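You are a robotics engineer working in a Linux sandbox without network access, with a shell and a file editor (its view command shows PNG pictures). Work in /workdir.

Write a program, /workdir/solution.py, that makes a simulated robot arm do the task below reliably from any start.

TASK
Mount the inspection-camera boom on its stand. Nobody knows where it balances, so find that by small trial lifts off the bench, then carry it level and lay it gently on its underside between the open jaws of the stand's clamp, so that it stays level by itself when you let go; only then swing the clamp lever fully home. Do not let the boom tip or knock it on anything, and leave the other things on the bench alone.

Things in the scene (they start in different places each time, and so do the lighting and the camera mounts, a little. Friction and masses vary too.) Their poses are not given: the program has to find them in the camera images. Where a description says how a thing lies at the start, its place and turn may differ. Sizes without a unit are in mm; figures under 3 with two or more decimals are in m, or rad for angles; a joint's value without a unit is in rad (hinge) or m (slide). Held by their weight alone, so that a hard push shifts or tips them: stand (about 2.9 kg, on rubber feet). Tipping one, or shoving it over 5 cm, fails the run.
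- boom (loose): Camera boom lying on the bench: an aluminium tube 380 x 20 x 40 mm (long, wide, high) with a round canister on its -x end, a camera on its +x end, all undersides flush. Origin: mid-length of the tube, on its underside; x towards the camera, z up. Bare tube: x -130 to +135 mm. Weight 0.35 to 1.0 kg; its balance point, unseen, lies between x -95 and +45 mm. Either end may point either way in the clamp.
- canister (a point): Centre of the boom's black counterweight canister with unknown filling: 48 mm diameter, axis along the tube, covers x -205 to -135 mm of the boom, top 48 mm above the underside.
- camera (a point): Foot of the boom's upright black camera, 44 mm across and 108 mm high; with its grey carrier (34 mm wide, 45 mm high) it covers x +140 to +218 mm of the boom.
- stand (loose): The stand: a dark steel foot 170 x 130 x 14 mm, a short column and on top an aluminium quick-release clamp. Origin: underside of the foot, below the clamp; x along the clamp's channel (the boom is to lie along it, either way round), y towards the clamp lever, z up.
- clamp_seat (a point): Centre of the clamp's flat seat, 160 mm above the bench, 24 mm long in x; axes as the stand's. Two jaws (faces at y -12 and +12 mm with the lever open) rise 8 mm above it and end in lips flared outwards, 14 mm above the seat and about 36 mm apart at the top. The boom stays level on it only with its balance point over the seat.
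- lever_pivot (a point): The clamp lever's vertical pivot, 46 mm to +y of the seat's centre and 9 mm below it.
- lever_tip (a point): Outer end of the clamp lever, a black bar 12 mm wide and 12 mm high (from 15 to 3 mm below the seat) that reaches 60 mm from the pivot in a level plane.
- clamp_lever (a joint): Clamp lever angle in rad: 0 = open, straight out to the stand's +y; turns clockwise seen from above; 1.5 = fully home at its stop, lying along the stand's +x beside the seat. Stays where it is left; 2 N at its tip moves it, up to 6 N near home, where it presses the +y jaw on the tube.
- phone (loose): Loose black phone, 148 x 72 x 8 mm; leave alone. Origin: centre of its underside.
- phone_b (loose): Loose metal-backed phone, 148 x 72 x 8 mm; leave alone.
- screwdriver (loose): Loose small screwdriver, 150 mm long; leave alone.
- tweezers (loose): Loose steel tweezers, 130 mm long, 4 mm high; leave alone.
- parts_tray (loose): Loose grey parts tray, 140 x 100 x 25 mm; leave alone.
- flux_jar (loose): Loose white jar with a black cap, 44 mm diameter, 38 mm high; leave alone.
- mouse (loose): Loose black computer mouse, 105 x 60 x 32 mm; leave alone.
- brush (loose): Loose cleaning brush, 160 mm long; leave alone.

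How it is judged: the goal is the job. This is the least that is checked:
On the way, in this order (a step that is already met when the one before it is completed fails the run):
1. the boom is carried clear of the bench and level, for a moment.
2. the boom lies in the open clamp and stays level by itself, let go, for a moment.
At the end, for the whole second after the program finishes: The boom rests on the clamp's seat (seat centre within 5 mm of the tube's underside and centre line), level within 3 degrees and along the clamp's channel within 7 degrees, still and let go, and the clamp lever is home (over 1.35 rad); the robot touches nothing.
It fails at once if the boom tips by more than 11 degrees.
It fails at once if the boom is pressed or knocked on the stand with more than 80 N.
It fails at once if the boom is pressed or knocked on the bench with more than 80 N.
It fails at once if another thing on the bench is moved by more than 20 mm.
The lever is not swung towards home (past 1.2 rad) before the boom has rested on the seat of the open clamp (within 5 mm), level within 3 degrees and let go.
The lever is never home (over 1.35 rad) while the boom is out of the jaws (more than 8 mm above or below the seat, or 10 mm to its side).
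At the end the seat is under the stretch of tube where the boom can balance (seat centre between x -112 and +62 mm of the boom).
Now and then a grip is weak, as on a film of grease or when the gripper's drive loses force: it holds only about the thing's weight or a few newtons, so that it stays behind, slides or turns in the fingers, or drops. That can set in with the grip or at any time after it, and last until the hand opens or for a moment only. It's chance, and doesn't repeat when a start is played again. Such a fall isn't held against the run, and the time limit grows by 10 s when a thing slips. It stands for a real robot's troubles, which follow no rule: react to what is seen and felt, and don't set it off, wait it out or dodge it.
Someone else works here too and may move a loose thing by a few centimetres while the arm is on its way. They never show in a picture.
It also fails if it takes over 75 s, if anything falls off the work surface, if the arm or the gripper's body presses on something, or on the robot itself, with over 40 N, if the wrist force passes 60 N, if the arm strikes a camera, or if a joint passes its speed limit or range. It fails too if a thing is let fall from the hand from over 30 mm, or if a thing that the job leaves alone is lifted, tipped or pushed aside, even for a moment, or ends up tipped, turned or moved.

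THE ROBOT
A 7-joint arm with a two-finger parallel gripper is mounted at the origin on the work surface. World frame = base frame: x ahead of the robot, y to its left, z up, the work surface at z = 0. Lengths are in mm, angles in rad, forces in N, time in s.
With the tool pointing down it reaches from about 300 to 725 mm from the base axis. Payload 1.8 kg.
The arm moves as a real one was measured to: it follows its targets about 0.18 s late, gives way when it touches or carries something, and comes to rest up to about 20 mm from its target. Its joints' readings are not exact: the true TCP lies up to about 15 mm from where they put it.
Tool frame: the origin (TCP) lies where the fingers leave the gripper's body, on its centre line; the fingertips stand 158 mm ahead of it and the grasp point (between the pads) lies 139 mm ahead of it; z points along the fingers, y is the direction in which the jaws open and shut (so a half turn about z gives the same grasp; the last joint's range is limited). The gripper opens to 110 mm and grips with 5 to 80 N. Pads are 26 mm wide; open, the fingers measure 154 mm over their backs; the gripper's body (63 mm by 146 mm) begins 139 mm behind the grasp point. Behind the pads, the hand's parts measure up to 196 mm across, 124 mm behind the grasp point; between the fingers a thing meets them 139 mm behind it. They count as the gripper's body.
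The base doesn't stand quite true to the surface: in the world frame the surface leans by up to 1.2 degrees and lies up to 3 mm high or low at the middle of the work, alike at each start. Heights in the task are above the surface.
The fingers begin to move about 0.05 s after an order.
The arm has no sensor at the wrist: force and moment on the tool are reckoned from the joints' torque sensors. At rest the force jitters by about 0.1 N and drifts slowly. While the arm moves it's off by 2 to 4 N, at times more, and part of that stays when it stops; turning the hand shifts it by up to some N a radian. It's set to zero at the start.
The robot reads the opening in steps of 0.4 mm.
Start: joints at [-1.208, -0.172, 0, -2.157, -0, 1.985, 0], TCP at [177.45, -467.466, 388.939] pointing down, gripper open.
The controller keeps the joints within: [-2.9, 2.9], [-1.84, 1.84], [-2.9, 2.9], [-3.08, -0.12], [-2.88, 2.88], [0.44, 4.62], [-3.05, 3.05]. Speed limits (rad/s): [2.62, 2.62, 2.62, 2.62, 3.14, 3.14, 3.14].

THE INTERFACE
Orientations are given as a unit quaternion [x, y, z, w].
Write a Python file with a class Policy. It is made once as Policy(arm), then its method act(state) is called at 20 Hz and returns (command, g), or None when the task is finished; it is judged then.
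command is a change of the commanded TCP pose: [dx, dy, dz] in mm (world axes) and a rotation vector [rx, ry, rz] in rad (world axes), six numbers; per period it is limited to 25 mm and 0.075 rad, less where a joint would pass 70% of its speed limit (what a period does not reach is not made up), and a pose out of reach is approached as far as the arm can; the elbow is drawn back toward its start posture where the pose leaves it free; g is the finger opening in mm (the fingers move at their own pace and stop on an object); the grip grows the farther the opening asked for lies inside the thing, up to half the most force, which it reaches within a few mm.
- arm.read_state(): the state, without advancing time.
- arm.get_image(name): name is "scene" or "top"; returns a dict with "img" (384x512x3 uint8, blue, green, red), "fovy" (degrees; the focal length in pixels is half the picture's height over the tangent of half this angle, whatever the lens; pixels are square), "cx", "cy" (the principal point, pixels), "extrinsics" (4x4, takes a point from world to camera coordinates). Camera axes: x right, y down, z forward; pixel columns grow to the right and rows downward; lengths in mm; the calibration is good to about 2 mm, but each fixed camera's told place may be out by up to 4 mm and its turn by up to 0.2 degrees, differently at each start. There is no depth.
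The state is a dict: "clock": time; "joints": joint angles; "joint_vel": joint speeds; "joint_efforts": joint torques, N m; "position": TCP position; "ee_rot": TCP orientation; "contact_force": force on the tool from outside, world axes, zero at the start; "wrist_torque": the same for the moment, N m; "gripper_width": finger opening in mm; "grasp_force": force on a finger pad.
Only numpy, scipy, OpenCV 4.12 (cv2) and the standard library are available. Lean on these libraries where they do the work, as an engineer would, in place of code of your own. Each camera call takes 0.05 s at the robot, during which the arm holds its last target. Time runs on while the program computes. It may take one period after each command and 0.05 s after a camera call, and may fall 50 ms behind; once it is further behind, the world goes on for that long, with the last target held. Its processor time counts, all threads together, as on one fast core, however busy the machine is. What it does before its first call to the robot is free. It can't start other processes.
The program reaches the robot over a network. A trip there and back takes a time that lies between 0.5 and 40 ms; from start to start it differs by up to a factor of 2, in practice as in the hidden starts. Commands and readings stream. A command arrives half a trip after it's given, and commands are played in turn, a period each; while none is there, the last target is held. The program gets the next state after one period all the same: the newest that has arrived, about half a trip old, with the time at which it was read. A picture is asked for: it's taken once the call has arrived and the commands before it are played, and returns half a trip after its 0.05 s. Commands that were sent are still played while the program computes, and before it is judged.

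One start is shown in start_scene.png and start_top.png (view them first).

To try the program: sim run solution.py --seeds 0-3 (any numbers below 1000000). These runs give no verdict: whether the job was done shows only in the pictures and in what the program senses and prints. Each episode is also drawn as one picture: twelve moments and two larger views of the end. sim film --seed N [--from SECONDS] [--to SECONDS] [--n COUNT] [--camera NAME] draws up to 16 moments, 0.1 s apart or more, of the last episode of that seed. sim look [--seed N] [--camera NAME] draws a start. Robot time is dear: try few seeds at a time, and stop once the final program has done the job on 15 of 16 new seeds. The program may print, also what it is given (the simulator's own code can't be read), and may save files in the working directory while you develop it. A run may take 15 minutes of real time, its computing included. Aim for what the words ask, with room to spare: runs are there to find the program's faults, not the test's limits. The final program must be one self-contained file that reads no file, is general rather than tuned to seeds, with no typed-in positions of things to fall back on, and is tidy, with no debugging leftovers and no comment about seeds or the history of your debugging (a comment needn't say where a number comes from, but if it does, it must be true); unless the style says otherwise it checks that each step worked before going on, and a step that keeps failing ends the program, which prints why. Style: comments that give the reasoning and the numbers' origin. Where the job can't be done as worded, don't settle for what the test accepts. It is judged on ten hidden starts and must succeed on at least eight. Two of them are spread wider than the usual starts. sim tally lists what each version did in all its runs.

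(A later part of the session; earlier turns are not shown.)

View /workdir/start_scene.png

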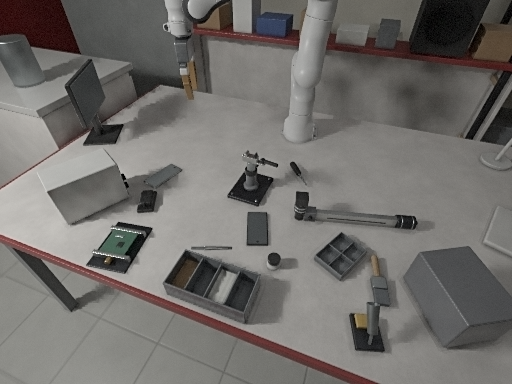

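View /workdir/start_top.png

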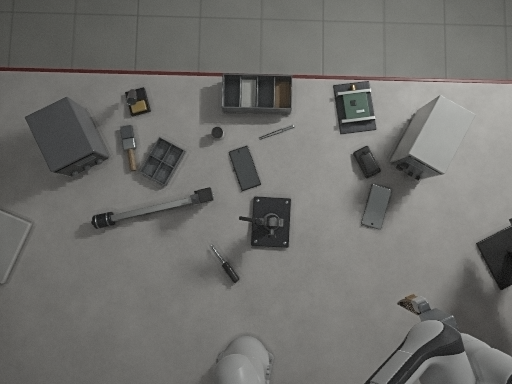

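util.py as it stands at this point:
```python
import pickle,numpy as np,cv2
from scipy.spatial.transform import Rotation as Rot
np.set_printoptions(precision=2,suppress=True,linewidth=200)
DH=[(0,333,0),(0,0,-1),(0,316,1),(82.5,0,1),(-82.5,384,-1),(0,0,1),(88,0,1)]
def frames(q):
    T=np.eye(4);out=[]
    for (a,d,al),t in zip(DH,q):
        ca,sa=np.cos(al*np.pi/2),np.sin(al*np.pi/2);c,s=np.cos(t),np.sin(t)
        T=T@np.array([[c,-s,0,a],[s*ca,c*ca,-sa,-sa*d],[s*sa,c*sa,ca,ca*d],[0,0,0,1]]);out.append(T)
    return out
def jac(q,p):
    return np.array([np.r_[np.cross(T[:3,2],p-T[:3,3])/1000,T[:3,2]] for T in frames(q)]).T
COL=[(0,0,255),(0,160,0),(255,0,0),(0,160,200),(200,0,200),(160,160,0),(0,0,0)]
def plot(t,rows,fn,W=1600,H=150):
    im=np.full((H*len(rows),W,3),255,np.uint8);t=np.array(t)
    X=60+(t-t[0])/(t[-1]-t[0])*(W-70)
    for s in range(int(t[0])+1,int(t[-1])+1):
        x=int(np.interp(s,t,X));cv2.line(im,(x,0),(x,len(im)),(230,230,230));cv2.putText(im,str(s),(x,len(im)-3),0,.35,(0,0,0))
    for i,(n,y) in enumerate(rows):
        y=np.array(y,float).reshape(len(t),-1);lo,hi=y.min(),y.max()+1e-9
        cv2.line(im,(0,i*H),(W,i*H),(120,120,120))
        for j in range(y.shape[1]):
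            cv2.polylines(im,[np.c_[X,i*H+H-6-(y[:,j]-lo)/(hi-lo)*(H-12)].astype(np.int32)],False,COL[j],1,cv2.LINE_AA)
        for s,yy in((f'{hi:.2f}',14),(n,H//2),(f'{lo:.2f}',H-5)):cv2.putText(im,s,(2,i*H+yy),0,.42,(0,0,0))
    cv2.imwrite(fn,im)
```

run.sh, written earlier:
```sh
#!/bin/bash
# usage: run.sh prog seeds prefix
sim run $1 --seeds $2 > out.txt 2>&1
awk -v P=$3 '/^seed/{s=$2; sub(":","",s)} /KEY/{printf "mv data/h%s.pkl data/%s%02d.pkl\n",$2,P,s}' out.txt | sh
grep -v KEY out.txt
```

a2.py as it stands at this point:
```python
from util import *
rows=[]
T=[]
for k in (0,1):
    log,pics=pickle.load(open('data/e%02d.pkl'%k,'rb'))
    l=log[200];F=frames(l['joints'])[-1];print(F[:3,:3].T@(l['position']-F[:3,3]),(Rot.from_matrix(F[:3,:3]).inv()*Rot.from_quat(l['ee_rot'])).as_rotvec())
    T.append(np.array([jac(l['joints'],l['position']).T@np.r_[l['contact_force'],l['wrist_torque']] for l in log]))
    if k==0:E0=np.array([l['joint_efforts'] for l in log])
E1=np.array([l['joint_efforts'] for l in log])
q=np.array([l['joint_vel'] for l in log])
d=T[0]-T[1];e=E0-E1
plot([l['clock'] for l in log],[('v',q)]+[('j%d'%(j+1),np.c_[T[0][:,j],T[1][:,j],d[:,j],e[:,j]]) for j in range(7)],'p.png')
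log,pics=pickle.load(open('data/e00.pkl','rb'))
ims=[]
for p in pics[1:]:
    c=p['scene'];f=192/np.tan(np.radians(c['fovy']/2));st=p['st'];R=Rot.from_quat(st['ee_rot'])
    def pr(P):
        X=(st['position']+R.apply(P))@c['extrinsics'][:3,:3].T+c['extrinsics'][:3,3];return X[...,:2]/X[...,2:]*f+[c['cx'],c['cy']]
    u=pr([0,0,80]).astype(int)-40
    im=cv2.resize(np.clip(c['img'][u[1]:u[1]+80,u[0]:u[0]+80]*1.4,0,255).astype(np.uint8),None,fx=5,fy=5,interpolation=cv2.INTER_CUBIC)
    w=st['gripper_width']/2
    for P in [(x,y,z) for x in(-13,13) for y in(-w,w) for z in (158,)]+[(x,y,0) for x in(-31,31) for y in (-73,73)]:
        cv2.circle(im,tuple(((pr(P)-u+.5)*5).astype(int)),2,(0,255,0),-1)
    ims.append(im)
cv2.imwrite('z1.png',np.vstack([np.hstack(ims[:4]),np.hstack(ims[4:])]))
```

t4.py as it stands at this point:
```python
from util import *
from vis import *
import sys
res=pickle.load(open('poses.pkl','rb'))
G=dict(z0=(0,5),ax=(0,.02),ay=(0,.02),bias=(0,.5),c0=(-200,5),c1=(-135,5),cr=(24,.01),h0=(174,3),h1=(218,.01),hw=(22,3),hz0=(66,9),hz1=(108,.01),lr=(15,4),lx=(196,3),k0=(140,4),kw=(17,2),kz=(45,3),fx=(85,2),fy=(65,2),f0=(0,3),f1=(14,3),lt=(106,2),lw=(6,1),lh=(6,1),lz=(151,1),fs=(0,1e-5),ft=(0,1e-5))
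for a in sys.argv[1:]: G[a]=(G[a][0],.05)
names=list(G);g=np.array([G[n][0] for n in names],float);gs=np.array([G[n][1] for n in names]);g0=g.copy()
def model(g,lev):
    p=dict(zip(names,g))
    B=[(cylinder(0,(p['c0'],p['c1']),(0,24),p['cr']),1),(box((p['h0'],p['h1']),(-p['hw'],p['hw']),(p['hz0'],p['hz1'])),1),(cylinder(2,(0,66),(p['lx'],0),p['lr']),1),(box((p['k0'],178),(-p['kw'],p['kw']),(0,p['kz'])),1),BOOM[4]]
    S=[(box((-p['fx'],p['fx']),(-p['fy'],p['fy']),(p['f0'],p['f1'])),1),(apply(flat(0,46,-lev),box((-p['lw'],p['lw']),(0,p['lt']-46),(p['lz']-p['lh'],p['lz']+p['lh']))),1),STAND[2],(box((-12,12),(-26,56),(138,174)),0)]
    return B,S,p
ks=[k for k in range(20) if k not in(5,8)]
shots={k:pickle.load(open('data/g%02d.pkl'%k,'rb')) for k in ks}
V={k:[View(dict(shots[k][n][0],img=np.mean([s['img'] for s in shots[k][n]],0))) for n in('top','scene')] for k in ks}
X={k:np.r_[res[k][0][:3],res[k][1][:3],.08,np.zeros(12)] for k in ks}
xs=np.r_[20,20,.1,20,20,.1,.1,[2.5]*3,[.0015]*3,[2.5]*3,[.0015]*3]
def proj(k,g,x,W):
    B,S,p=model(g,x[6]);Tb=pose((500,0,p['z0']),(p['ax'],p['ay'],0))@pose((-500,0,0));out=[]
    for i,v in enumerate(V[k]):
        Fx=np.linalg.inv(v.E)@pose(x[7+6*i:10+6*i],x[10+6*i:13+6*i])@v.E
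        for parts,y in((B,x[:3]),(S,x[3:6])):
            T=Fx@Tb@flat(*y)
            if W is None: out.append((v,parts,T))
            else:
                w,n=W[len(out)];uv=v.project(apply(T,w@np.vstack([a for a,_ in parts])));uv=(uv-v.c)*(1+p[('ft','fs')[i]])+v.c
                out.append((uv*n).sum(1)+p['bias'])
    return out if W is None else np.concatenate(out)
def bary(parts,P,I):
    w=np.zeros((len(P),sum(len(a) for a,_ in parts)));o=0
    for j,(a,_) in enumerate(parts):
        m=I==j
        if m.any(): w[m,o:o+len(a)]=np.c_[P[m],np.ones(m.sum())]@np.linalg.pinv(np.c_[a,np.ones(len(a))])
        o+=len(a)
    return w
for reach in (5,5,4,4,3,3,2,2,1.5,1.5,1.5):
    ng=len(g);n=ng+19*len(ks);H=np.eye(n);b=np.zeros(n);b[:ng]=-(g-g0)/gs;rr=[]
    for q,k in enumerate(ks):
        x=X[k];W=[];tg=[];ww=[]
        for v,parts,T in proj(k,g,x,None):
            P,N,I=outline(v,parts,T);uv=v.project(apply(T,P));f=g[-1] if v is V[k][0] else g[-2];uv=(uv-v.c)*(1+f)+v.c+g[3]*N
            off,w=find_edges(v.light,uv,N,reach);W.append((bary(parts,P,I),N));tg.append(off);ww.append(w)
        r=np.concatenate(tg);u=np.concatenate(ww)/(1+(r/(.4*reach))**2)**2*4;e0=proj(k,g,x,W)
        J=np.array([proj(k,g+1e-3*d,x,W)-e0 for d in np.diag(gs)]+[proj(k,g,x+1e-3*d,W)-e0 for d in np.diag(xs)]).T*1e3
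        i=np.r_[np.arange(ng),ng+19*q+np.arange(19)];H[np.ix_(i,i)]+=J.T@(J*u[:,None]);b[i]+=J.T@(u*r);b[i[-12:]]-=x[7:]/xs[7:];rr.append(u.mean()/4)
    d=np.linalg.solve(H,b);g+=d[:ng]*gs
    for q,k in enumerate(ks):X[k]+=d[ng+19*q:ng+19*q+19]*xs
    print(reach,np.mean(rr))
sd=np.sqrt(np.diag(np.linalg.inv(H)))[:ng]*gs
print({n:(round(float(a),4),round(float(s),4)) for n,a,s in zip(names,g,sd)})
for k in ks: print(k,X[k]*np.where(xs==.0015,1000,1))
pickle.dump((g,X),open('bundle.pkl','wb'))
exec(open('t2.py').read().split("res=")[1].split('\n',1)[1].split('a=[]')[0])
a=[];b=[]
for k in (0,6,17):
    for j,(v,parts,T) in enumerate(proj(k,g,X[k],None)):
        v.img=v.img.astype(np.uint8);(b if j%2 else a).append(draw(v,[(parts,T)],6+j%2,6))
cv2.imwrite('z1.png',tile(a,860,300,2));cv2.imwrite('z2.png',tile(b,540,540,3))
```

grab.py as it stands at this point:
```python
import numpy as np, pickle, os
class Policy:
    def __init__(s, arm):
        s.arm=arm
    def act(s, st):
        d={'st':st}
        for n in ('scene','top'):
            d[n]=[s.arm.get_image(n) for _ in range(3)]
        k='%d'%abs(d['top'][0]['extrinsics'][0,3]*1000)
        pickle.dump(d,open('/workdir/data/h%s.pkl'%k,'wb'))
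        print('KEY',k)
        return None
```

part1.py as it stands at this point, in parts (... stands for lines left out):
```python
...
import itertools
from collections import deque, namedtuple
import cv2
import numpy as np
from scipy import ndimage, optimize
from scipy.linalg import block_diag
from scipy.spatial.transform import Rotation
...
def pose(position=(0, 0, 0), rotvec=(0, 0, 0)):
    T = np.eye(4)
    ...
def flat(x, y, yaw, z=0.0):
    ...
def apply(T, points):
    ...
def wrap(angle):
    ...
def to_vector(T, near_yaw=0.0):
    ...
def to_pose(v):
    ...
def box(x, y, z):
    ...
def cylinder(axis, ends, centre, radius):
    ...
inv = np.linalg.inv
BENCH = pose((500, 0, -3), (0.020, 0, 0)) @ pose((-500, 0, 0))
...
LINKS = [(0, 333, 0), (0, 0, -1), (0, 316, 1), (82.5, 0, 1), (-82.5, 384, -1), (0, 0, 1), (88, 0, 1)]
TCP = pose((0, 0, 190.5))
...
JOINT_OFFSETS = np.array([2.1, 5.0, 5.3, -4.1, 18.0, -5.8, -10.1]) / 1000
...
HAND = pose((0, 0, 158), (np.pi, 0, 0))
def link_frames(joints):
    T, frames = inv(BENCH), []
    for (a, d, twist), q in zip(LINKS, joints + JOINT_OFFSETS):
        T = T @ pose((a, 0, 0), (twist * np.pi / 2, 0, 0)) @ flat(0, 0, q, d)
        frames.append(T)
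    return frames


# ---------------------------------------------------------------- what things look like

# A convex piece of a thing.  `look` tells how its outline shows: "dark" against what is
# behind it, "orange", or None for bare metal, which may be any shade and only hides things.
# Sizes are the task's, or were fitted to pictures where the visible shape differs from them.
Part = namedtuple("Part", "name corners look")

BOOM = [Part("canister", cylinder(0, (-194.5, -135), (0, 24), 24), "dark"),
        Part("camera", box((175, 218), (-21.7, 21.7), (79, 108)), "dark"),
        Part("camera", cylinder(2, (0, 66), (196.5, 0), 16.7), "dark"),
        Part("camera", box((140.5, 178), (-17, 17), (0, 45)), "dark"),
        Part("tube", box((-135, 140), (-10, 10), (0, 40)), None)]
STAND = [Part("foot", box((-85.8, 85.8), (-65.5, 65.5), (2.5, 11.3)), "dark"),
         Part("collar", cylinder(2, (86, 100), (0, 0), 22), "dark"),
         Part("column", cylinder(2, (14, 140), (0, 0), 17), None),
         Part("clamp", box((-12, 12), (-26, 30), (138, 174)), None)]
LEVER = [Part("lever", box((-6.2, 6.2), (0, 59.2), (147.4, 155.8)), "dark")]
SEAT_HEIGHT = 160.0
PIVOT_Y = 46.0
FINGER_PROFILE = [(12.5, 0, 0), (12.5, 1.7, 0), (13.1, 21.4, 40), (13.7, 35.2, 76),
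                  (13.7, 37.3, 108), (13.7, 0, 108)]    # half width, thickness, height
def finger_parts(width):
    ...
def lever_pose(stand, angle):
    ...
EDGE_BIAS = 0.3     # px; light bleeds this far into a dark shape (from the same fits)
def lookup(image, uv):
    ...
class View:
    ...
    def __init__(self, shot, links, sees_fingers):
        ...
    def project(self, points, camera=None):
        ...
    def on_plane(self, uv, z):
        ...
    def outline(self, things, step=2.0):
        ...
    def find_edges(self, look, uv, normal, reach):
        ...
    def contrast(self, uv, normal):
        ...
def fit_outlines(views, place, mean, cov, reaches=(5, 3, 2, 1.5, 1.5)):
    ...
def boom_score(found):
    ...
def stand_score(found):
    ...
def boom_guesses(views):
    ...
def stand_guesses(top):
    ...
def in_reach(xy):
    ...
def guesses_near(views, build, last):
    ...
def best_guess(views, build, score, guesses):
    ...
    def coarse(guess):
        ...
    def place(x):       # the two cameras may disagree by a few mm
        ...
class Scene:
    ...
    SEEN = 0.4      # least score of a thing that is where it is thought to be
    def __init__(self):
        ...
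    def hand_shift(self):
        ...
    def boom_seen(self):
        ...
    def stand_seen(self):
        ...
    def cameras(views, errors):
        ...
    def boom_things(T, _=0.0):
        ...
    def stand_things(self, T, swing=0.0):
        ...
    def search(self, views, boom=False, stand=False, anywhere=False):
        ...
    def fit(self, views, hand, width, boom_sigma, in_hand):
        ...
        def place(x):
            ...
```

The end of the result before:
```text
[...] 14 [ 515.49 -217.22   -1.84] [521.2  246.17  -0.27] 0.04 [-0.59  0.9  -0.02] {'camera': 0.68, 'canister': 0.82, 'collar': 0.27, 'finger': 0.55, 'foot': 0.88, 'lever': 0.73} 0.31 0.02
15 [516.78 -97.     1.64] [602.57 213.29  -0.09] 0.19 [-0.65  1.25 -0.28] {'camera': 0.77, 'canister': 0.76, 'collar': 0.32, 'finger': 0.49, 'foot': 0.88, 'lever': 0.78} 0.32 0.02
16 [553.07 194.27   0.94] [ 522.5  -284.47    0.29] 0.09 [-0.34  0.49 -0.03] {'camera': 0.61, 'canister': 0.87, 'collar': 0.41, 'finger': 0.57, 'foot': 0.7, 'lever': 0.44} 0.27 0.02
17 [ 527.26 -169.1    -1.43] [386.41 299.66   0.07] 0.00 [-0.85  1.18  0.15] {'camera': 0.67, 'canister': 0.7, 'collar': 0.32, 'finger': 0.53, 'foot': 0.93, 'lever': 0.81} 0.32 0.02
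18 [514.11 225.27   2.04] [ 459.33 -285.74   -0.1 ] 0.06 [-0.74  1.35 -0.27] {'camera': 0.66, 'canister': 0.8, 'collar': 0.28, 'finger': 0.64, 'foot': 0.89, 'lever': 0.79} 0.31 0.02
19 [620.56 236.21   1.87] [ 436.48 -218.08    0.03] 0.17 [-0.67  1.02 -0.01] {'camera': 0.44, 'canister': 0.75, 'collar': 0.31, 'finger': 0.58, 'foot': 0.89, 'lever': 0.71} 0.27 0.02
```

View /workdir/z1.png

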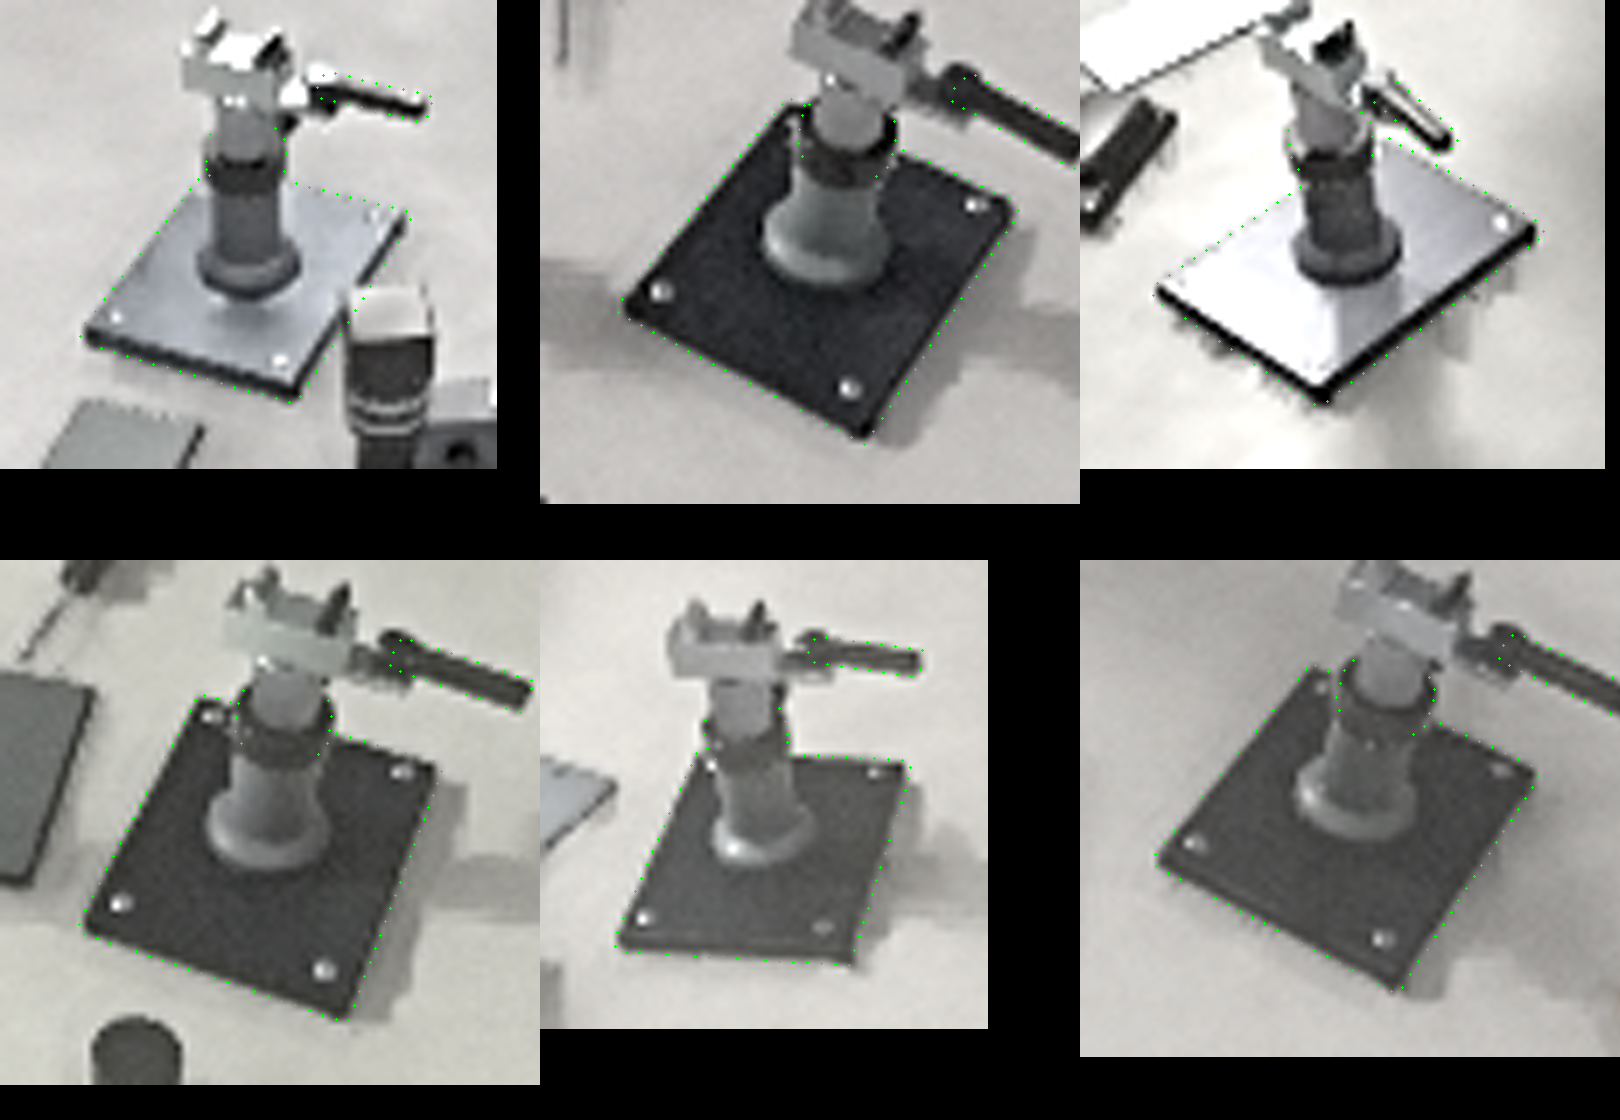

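```bash
cd /workdir; cat > a7.py <<'E'
from util import *
a,_=pickle.load(open('data/e00.pkl','rb'));b,_=pickle.load(open('data/e01.pkl','rb'))
for z in (0,-50,-70,-83.5,-100,-120,-190):
    r=[]
    for l,m in zip(a,b):
        p=l['position']+Rot.from_quat(l['ee_rot']).apply((0,0,z))
        r.append(jac(l['joints'],p).T@np.r_[l['contact_force']-m['contact_force'],l['wrist_torque']-m['wrist_torque']]+l['joint_efforts']-m['joint_efforts'])
    print(z,np.sqrt(np.mean(np.square(r),0)))
E
python3 a7.py
cat > t9.py <<'E'
s=open('t4.py').read()
s=s.replace("res=pickle.load(open('poses.pkl','rb'))","""import part1 as p1
res={}
for k in range(20):
    d=pickle.load(open('data/g%02d.pkl'%k,'rb'));L=p1.link_frames(d['st']['joints']);V=[p1.View(d[n][0],L,n=='scene') for n in('top','scene')];s=p1.Scene();s.search(V,True,True,True)
    res[k]=[p1.to_vector(T)[[0,1,5]] for T in(s.boom,s.stand)]
""").replace("if k not in(5,8)","").replace("bundle.pkl","bundle2.pkl").replace("c0=(-200,5)","c0=(-195,5)").replace("hz0=(66,9)","hz0=(79,9)")
exec(s)
E
python3 t9.py | grep z0
```

```text
0 [0.04 0.9  0.2  0.95 0.78 0.95 0.02]
-50 [0.04 0.36 0.09 0.38 0.31 0.38 0.02]
-70 [0.04 0.15 0.05 0.16 0.13 0.15 0.02]
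-83.5 [0.04 0.06 0.04 0.04 0.03 0.03 0.02]
-100 [0.04 0.19 0.05 0.19 0.16 0.19 0.02]
-120 [0.04 0.4  0.09 0.42 0.34 0.41 0.02]
-190 [0.04 1.15 0.24 1.21 1.   1.21 0.02]
{'z0': (-3.9762, 0.9982), 'ax': (0.0205, 0.0006), 'ay': (-0.001, 0.0011), 'bias': (-0.3051, 0.0224), 'c0': (-194.5327, 0.4117), 'c1': (-134.9998, 0.4313), 'cr': (24.0001, 0.01), 'h0': (175.3552, 0.275), 'h1': (218.0, 0.01), 'hw': (21.5985, 0.1252), 'hz0': (79.9131, 0.5847), 'hz1': (107.999, 0.01), 'lr': (16.8681, 0.2301), 'lx': (196.5165, 0.3318), 'k0': (140.5357, 0.486), 'kw': (16.9444, 0.2238), 'kz': (45.0526, 0.4937), 'fx': (85.9033, 0.1175), 'fy': (65.5129, 0.1046), 'f0': (2.6926, 0.3145), 'f1': (11.5482, 0.3366), 'lt': (105.3284, 0.2553), 'lw': (6.236, 0.1387), 'lh': (4.1971, 0.1899), 'lz': (151.7777, 0.2994), 'fs': (-0.0, 0.0), 'ft': (0.0, 0.0)}
```

```bash
cd /workdir; sed -i 's/cylinder(2, (86, 100), (0, 0), 22)/cylinder(2, (88, 104), (0, 0), 22)/' part1.py
cat > part2.py <<'E'

# ---------------------------------------------------------------- feeling

Reading = namedtuple("Reading", "force moment flange")


class Wrist:
    """Cleans the force and moment reckoned from the joints."""

    HAND_MOMENT = np.array([40.0, 30.0, 2335.0])
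    FLANGE = pose((0, 0, 107))

    def __init__(self):
        self.readings = []
        self.normal, self.rhs = np.eye(3) * 1e-3, np.zeros(3)

    def add(self, state, links, free):
        flange = links[6] @ self.FLANGE
        to_tool = (BENCH @ flange)[:3, :3].T
        moment = 1000 * to_tool @ state["wrist_torque"] - np.cross(self.HAND_MOMENT, -flange[2, :3])
        self.readings.append(Reading(to_tool @ state["contact_force"], moment, flange))
        if free and len(self.readings) > 2:
            a, b, c = self.readings[-3:]
            A = np.cross(np.eye(3), a.force - 2 * b.force + c.force).T
            self.normal += A.T @ A
            self.rhs += A.T @ (a.moment - 2 * b.moment + c.moment)

    @property
    def lever(self):
        return np.linalg.solve(self.normal, self.rhs)

    def mean(self, count):
        return Reading(*(np.mean(column, axis=0) for column in zip(*self.readings[-count:])))

    def lift(self, count=2):
        return -self.mean(count).force[2]


class Failed(Exception):
    pass

PERIOD = 0.05
ALL = np.ones(6)
NONE = np.zeros(6)
NOT_Z = np.array([1, 1, 0, 1, 1, 1.0])
ON_BENCH = (6, 6, 0.01, 1e-4, 1e-4, 0.04)
IN_HAND = (4, 1, 3, 0.01, 0.04, 0.01)


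class Policy:
    def __init__(self, arm):
        self.arm = arm
        self.scene = Scene()
        self.wrist = Wrist()
        self.opening = 110.0
        self.target = None
        self.trim = np.zeros(6)
        self.servo = ALL
        self.steps = self.run()

    def act(self, state):
        self.state = state
        self.links = link_frames(state["joints"])
        if self.target is None:
            self.target = to_vector(self.hand)
            self.sent, self.expected = self.target.copy(), self.target.copy()
            self.recent = deque([self.target.copy()] * 3, maxlen=3)
        self.wrist.add(state, self.links, self.servo is ALL)
        try:
            next(self.steps)
        except StopIteration:
            return None
        except Failed as reason:
            print("Giving up:", reason)
            return None
        return self.command(), self.opening

    @property
    def hand(self):
        return pose(self.scene.hand_shift) @ self.links[6] @ TCP @ HAND

    @property
    def here(self):
        return to_vector(self.hand, self.target[5])

    def command(self):
        self.expected += 0.5 * (self.recent[0] - self.expected)
        moving = np.abs((self.target - self.expected) / (1, 1, 1, .004, .004, .004)).max()
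        self.recent.append(self.target.copy())
        scale = np.array([1, 1, 1, 0.003, 0.003, 0.003])
        error = (self.expected - self.here) / scale
        self.trim += self.servo * scale * (0.12 * error + 0.2 * np.tanh(error / 0.8)) / (1 + (moving / 25) ** 2)
        before, after = (BENCH @ to_pose(v) @ inv(HAND) for v in (self.sent, self.target + self.trim))
        self.sent = self.target + self.trim
        return np.r_[after[:3, 3] - before[:3, 3], Rotation.from_matrix(after[:3, :3] @ before[:3, :3].T).as_rotvec()]

    def wait(self, seconds):
        for _ in range(round(seconds / PERIOD)):
            yield

    def move(self, goal, seconds):
        start, n = self.target.copy(), round(seconds / PERIOD)
        for i in range(1, n + 1):
            self.target = start + (np.array(goal) - start) * (1 - np.cos(np.pi * i / n)) / 2
            yield

    def look(self, sigma, in_hand, first=False):
        views = [View(self.arm.get_image(name), self.links, name == "scene") for name in ("top", "scene")]
        if first:
            self.scene.search(views, True, True, True)
        self.scene.fit(views, self.links[6] @ TCP @ HAND, self.state["gripper_width"], sigma, in_hand)
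        if not self.scene.boom_seen and not in_hand:
            self.scene.search(views, True)
            self.scene.fit(views, self.links[6] @ TCP @ HAND, self.state["gripper_width"], sigma, in_hand)
        print('%.1f'%self.state['clock'],'boom',to_vector(self.scene.boom)*[1,1,1,57,57,57],'hand in boom',to_vector(inv(self.scene.boom)@self.hand)*[1,1,1,57,57,57],self.scene.hand_shift,{a:round(float(b),2) for a,b in sorted(self.scene.found.items())})

    def at(self, s, z):
        b = to_vector(self.scene.boom)
        p = apply(self.scene.boom, (s, 0, 0))
        return np.r_[p[:2], z, 0, 0, wrap(2 * b[5]) / 2]

    def run(self):
        np.set_printoptions(precision=1,suppress=True,linewidth=200)
        self.look(ON_BENCH, False, True)
        self.opening = 50
        yield from self.move(self.at(-25, 220), 3.2)
        yield from self.move(self.at(-25, 65), 1.2)
        yield from self.wait(0.8)
        self.look(ON_BENCH, False)
        yield from self.move(self.at(-25, 65), 0.5)
        for s in (-25, 20, -70, -25):
            yield from self.move(self.at(s, 19), 0.8)
            yield from self.wait(1.2)
            self.look(ON_BENCH, False)
            empty = self.wrist.mean(10)
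            self.servo = NONE
            self.opening = 8
            yield from self.wait(0.8)
            grip = inv(self.hand) @ self.scene.boom
            self.servo = ALL
            yield from self.move(self.target + (0, 0, 12, 0, 0, 0), 0.8)
            yield from self.wait(1.5)
            full = self.wrist.mean(10)
            self.scene.boom = self.hand @ grip
            self.look(IN_HAND, True)
            r = self.wrist.lever
            df = full.force - empty.force
            print('   s', s, 'r', r, 'df', df, 'N', full.moment - empty.moment - np.cross(r, df), self.state['gripper_width'], self.state['grasp_force'])
            yield from self.move(self.target - (0, 0, 11, 0, 0, 0), 0.8)
            self.servo = NOT_Z
            yield from self.move(self.target - (0, 0, 10, 0, 0, 0), 1.0)
            yield from self.wait(0.4)
            self.opening = 42
            yield from self.wait(0.6)
            self.trim[2] -= 10; self.target[2] += 10
            self.servo = ALL
            b = to_vector(self.scene.boom); self.scene.boom = flat(*b[[0, 1, 5]])
E
cat > dbg.py <<'E'


import pickle as _pk
_P=Policy
class _Arm:
    def __init__(s,arm,pol): s.a=arm; s.pol=pol; s.pics=[]
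    def get_image(s,n):
        d=s.a.get_image(n); s.pics.append((n,d,s.pol.state)); return d
    def read_state(s): return s.a.read_state()
class Policy(_P):
    def __init__(s,arm):
        np.set_printoptions(precision=1,suppress=True,linewidth=200)
        super().__init__(_Arm(arm,s)); s.log=[]; s.fits=[]
        f=s.scene.fit
        def fit(views,hand,width,*a):
            f(views,hand,width,*a); sc=s.scene
            s.fits.append(dict(t=s.state['clock'],pic=len(s.arm.pics),boom=sc.boom,stand=sc.stand,lever=sc.lever,errors=sc.errors,found=sc.found,hand=hand,width=width,args=a))
        s.scene.fit=fit
    def act(s,st):
        try: c=super().act(st)
        except Exception:
            import traceback; print(traceback.format_exc()); c=None
        s.log.append(dict(st,target=s.target.copy(),trim=s.trim.copy(),here=s.here,exp=s.expected.copy(),g=s.opening,rd=tuple(s.wrist.readings[-1]),r=s.wrist.lever))
        if c is None or (st['clock']>73 and len(s.log)%20==0):
            k='%d'%abs(s.arm.pics[0][1]['extrinsics'][0,3]*1000)
            _pk.dump((s.log,s.arm.pics,s.fits),open('/workdir/data/h%s.pkl'%k,'wb')); print('KEY',k)
        return c
E
cat > pl.py <<'E'
from util import *
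import sys
log,pics,fits=pickle.load(open('data/%s.pkl'%sys.argv[1],'rb'))
r=log[-1]['r']
if len(sys.argv)>2: log=[l for l in log if float(sys.argv[2])<=l['clock']<=float(sys.argv[3])]
A=lambda k:np.array([l[k] for l in log])
f=np.array([l['rd'][0] for l in log]);m=np.array([l['rd'][1] for l in log]);e=A('here')-A('exp')
plot(A('clock'),[('z',np.c_[A('here')[:,2],A('target')[:,2]]),('err',e[:,:3].clip(-8,8)),('erot',np.degrees(e[:,3:]).clip(-2,2)),('trim',A('trim')[:,:3]),('f',f),('N',m-np.cross(r,f)),('w,gf',np.c_[A('gripper_width').clip(0,60),A('grasp_force')])],'p.png',H=165)
E
cat part1.py part2.py dbg.py > dev.py; ./run.sh dev.py 0-1 r; python3 pl.py r00 3 50
```

View /workdir/p.png

```text
seed 0: ran (40.04 s, 0.29 s of it while the program computed)
  peaks (forces smoothed over 0.04 s; joint_speed as a share of its limit): {'wrist_N': 8.4, 'joint_speed': 0.19}
  printed:
    0.0 boom [ 432.4 -156.2   -0.    -0.    -0.    90.5] hand in boom [-293.6  254.2  232.9   -0.3   -0.5 -158.8] [-0.3  0.8 -0.4] {'camera': 0.7, 'canister': 0.81, 'collar': 0.38, 'finger': 0.63, 'foot': 0.91, 'lever': 0.69}
    5.6 boom [ 432.7 -156.2   -0.    -0.    -0.    90.6] hand in boom [-28.3  -4.1  65.2  -0.5   0.4 179. ] [-0.2  0.2 -0.5] {'camera': 0.76, 'canister': 0.81, 'collar': 0.42, 'finger': 0.81, 'foot': 0.9, 'lever': 0.72}
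    8.2 boom [ 432.7 -156.2   -0.    -0.    -0.    90.6] hand in boom [ -28.3   -6.    19.6   -0.7    0.5 -179. ] [-0.1  0.4 -0.6] {'camera': 0.79, 'canister': 0.83, 'collar': 0.36, 'finger': 0.78, 'foot': 0.91, 'lever': 0.72}
    11.4 boom [ 431.6 -152.1   12.7    3.6    0.4   90.6] hand in boom [ -27.2   -1.2   21.5   -0.1    3.6 -178.9] [ 1.4  0.9 -0.1] {'camera': 0.75, 'canister': 0.66, 'collar': 0.35, 'finger': 0.38, 'foot': 0.91, 'lever': 0.72}
       s -25 r [ 16.1 -48.2 167.8] df [0.6 1.6 6.6] N [ 303.8 -224.6    8.3] 17.766000000000002 39.99448214696713
    16.3 boom [ 434.1 -155.8   -0.    -0.    -0.    90.2] hand in boom [ 23.7   7.2  20.1  -0.    0.1 178.7] [ 1.3  1.1 -0. ] {'camera': 0.87, 'canister': 0.84, 'collar': 0.37, 'finger': 0.78, 'foot': 0.91, 'lever': 0.71}
    19.6 boom [ 429.5 -152.6   12.6    3.6    0.2   90.7] hand in boom [ 22.2   2.8  17.4   0.2   3.4 178.9] [-0.6  0.5 -0.6] {'camera': 0.87, 'canister': 0.8, 'collar': 0.38, 'finger': 0.2, 'foot': 0.91, 'lever': 0.71}
       s 20 r [ 15.2 -47.  168.2] df [ 1.5 -1.4  4.8] N [ 334.7 -103.5 -106.8] 17.766000000000002 39.98778397864953
    24.5 boom [ 436.4 -156.3   -0.    -0.     0.    90.5] hand in boom [ -67.     3.    18.9    0.1   -0.1 -178.7] [-0.9  0.7 -0.6] {'camera': 0.69, 'canister': 0.83, 'collar': 0.43, 'finger': 0.56, 'foot': 0.92, 'lever': 0.72}
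    27.7 boom [ 432.4 -155.8   12.1   -0.3   -0.1   91. ] hand in boom [-66.1   5.7  20.3   0.1  -0.3 178.6] [-2.   0.3 -0.5] {'camera': 0.75, 'canister': 0.54, 'collar': 0.42, 'finger': 0.15, 'foot': 0.89, 'lever': 0.72}
       s -70 r [ 14.5 -47.2 169. ] df [-0.9 -0.7  6.8] N [341.8 -13.3   4.1] 17.766000000000002 39.94953766465187
    32.6 boom [ 433.5 -156.3   -0.    -0.    -0.    90.6] hand in boom [-22.9   4.5  20.5  -0.1  -0.  178.9] [-2.   0.3 -0.5] {'camera': 0.79, 'canister': 0.84, 'collar': 0.4, 'finger': 0.79, 'foot': 0.9, 'lever': 0.71}
    35.8 boom [ 430.8 -154.6   16.3    4.5    0.6   91.4] hand in boom [-23.5   3.3  17.8   0.1   4.3 179. ] [-1.7  0.1 -0.6] {'camera': 0.81, 'canister': 0.69, 'collar': 0.39, 'finger': 0.35, 'foot': 0.9, 'lever': 0.72}
       s -25 r [ 14.5 -43.2 170.6] df [1.4 0.4 7.3] N [ 303.3 -226.    -6.8] 17.766000000000002 39.99919076301012
seed 1: ran (40.0 s, 0.33 s of it while the program computed)
  peaks (forces smoothed over 0.04 s; joint_speed as a share of its limit): {'wrist_N': 7.7, 'joint_speed': 0.23}
  printed:
    0.0 boom [445.7 167.4   0.    0.    0.  -64. ] hand in boom [ 445.2 -505.9  232.8    0.5    0.3   -4.3] [-1.   2.  -0.5] {'camera': 0.59, 'canister': 0.84, 'collar': 0.37, 'finger': 0.57, 'foot': 0.8, 'lever': 0.51}
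    5.6 boom [445.9 167.4   0.   -0.    0.  -63.9] hand in boom [-24.6   3.6  64.8   0.4  -0.2  -0.1] [-1.3  1.8 -0.4] {'camera': 0.58, 'canister': 0.7, 'collar': 0.37, 'finger': 0.8, 'foot': 0.81, 'lever': 0.5}
    8.2 boom [446.1 167.4   0.   -0.    0.  -64. ] hand in boom [-23.6   6.   20.2   0.8  -0.3  -0. ] [-1.5  1.9 -0.3] {'camera': 0.58, 'canister': 0.65, 'collar': 0.37, 'finger': 0.72, 'foot': 0.8, 'lever': 0.49}
    11.4 boom [444.  167.6  12.5  -2.1  -0.7 -63.5] hand in boom [-23.4   0.9  20.7   0.1   2.2  -0.2] [-0.2  2.   0.3] {'camera': 0.51, 'canister': 0.79, 'collar': 0.33, 'finger': 0.93, 'foot': 0.81, 'lever': 0.52}
       s -25 r [79.  24.8 29.1] df [ 0.1 -1.1  9.2] N [-187.7  815.9   -3.4] 17.766000000000002 39.999304117773136
    16.4 boom [445.5 170.    0.   -0.   -0.  -63.8] hand in boom [20.7 -1.1 17.8  0.1  0.1  0.7] [-0.3  1.9  0.3] {'camera': 0.64, 'canister': 0.69, 'collar': 0.36, 'finger': 0.66, 'foot': 0.81, 'lever': 0.51}
    19.6 boom [446.8 165.9  15.5  -3.3  -2.  -63.9] hand in boom [19.1 -2.5 16.1 -0.3  3.8  0.4] [-1.   1.9  0.7] {'camera': 0.58, 'canister': 0.77, 'collar': 0.36, 'finger': 0.87, 'foot': 0.81, 'lever': 0.52}
       s 20 r [79.2 25.8 30.7] df [ 2.  -1.4  6. ] N [-110.9  845.    55.7] 17.766000000000002 39.99184954776865
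    24.5 boom [446.5 169.8   0.   -0.   -0.  -63.6] hand in boom [-65.9  -1.7  19.7   0.2  -0.1  -0.2] [-1.1  2.1  0.8] {'camera': 0.53, 'canister': 0.72, 'collar': 0.36, 'finger': 0.77, 'foot': 0.81, 'lever': 0.51}
    27.7 boom [449.  168.8   4.    0.2  -0.1 -64.4] hand in boom [-68.9  -2.1  27.1  -0.   -0.1   0.3] [-0.7  2.4 -1.5] {'camera': 0.51, 'canister': 0.65, 'collar': 0.37, 'finger': 0.82, 'foot': 0.82, 'lever': 0.52}
       s -70 r [78.7 25.3 29.5] df [ 1.8 -0.   4.6] N [ 59.3 382.3  32.9] 13.608 39.99719984829426
    32.6 boom [446.3 167.3   0.   -0.    0.  -64. ] hand in boom [-26.5   5.9  19.9  -0.1   0.1   0.1] [-0.5  2.5 -1.7] {'camera': 0.6, 'canister': 0.63, 'collar': 0.37, 'finger': 0.61, 'foot': 0.82, 'lever': 0.5}
    35.8 boom [448.5 164.8  14.2  -2.1  -1.3 -64.1] hand in boom [-26.5   2.5  20.2  -0.2   2.4  -0.3] [ 0.8  2.6 -1.4] {'camera': 0.64, 'canister': 0.65, 'collar': 0.36, 'finger': 0.85, 'foot': 0.82, 'lever': 0.52}
       s -25 r [78.2 25.5 29.5] df [ 0.8 -0.2  7.2] N [-191.1  795.4    2.1] 17.01 39.994204714894295
seed 0 drawn, picture: /workdir/pics/film_29_0.png
seed 1 drawn, picture: /workdir/pics/film_29_1.png
2 run
```

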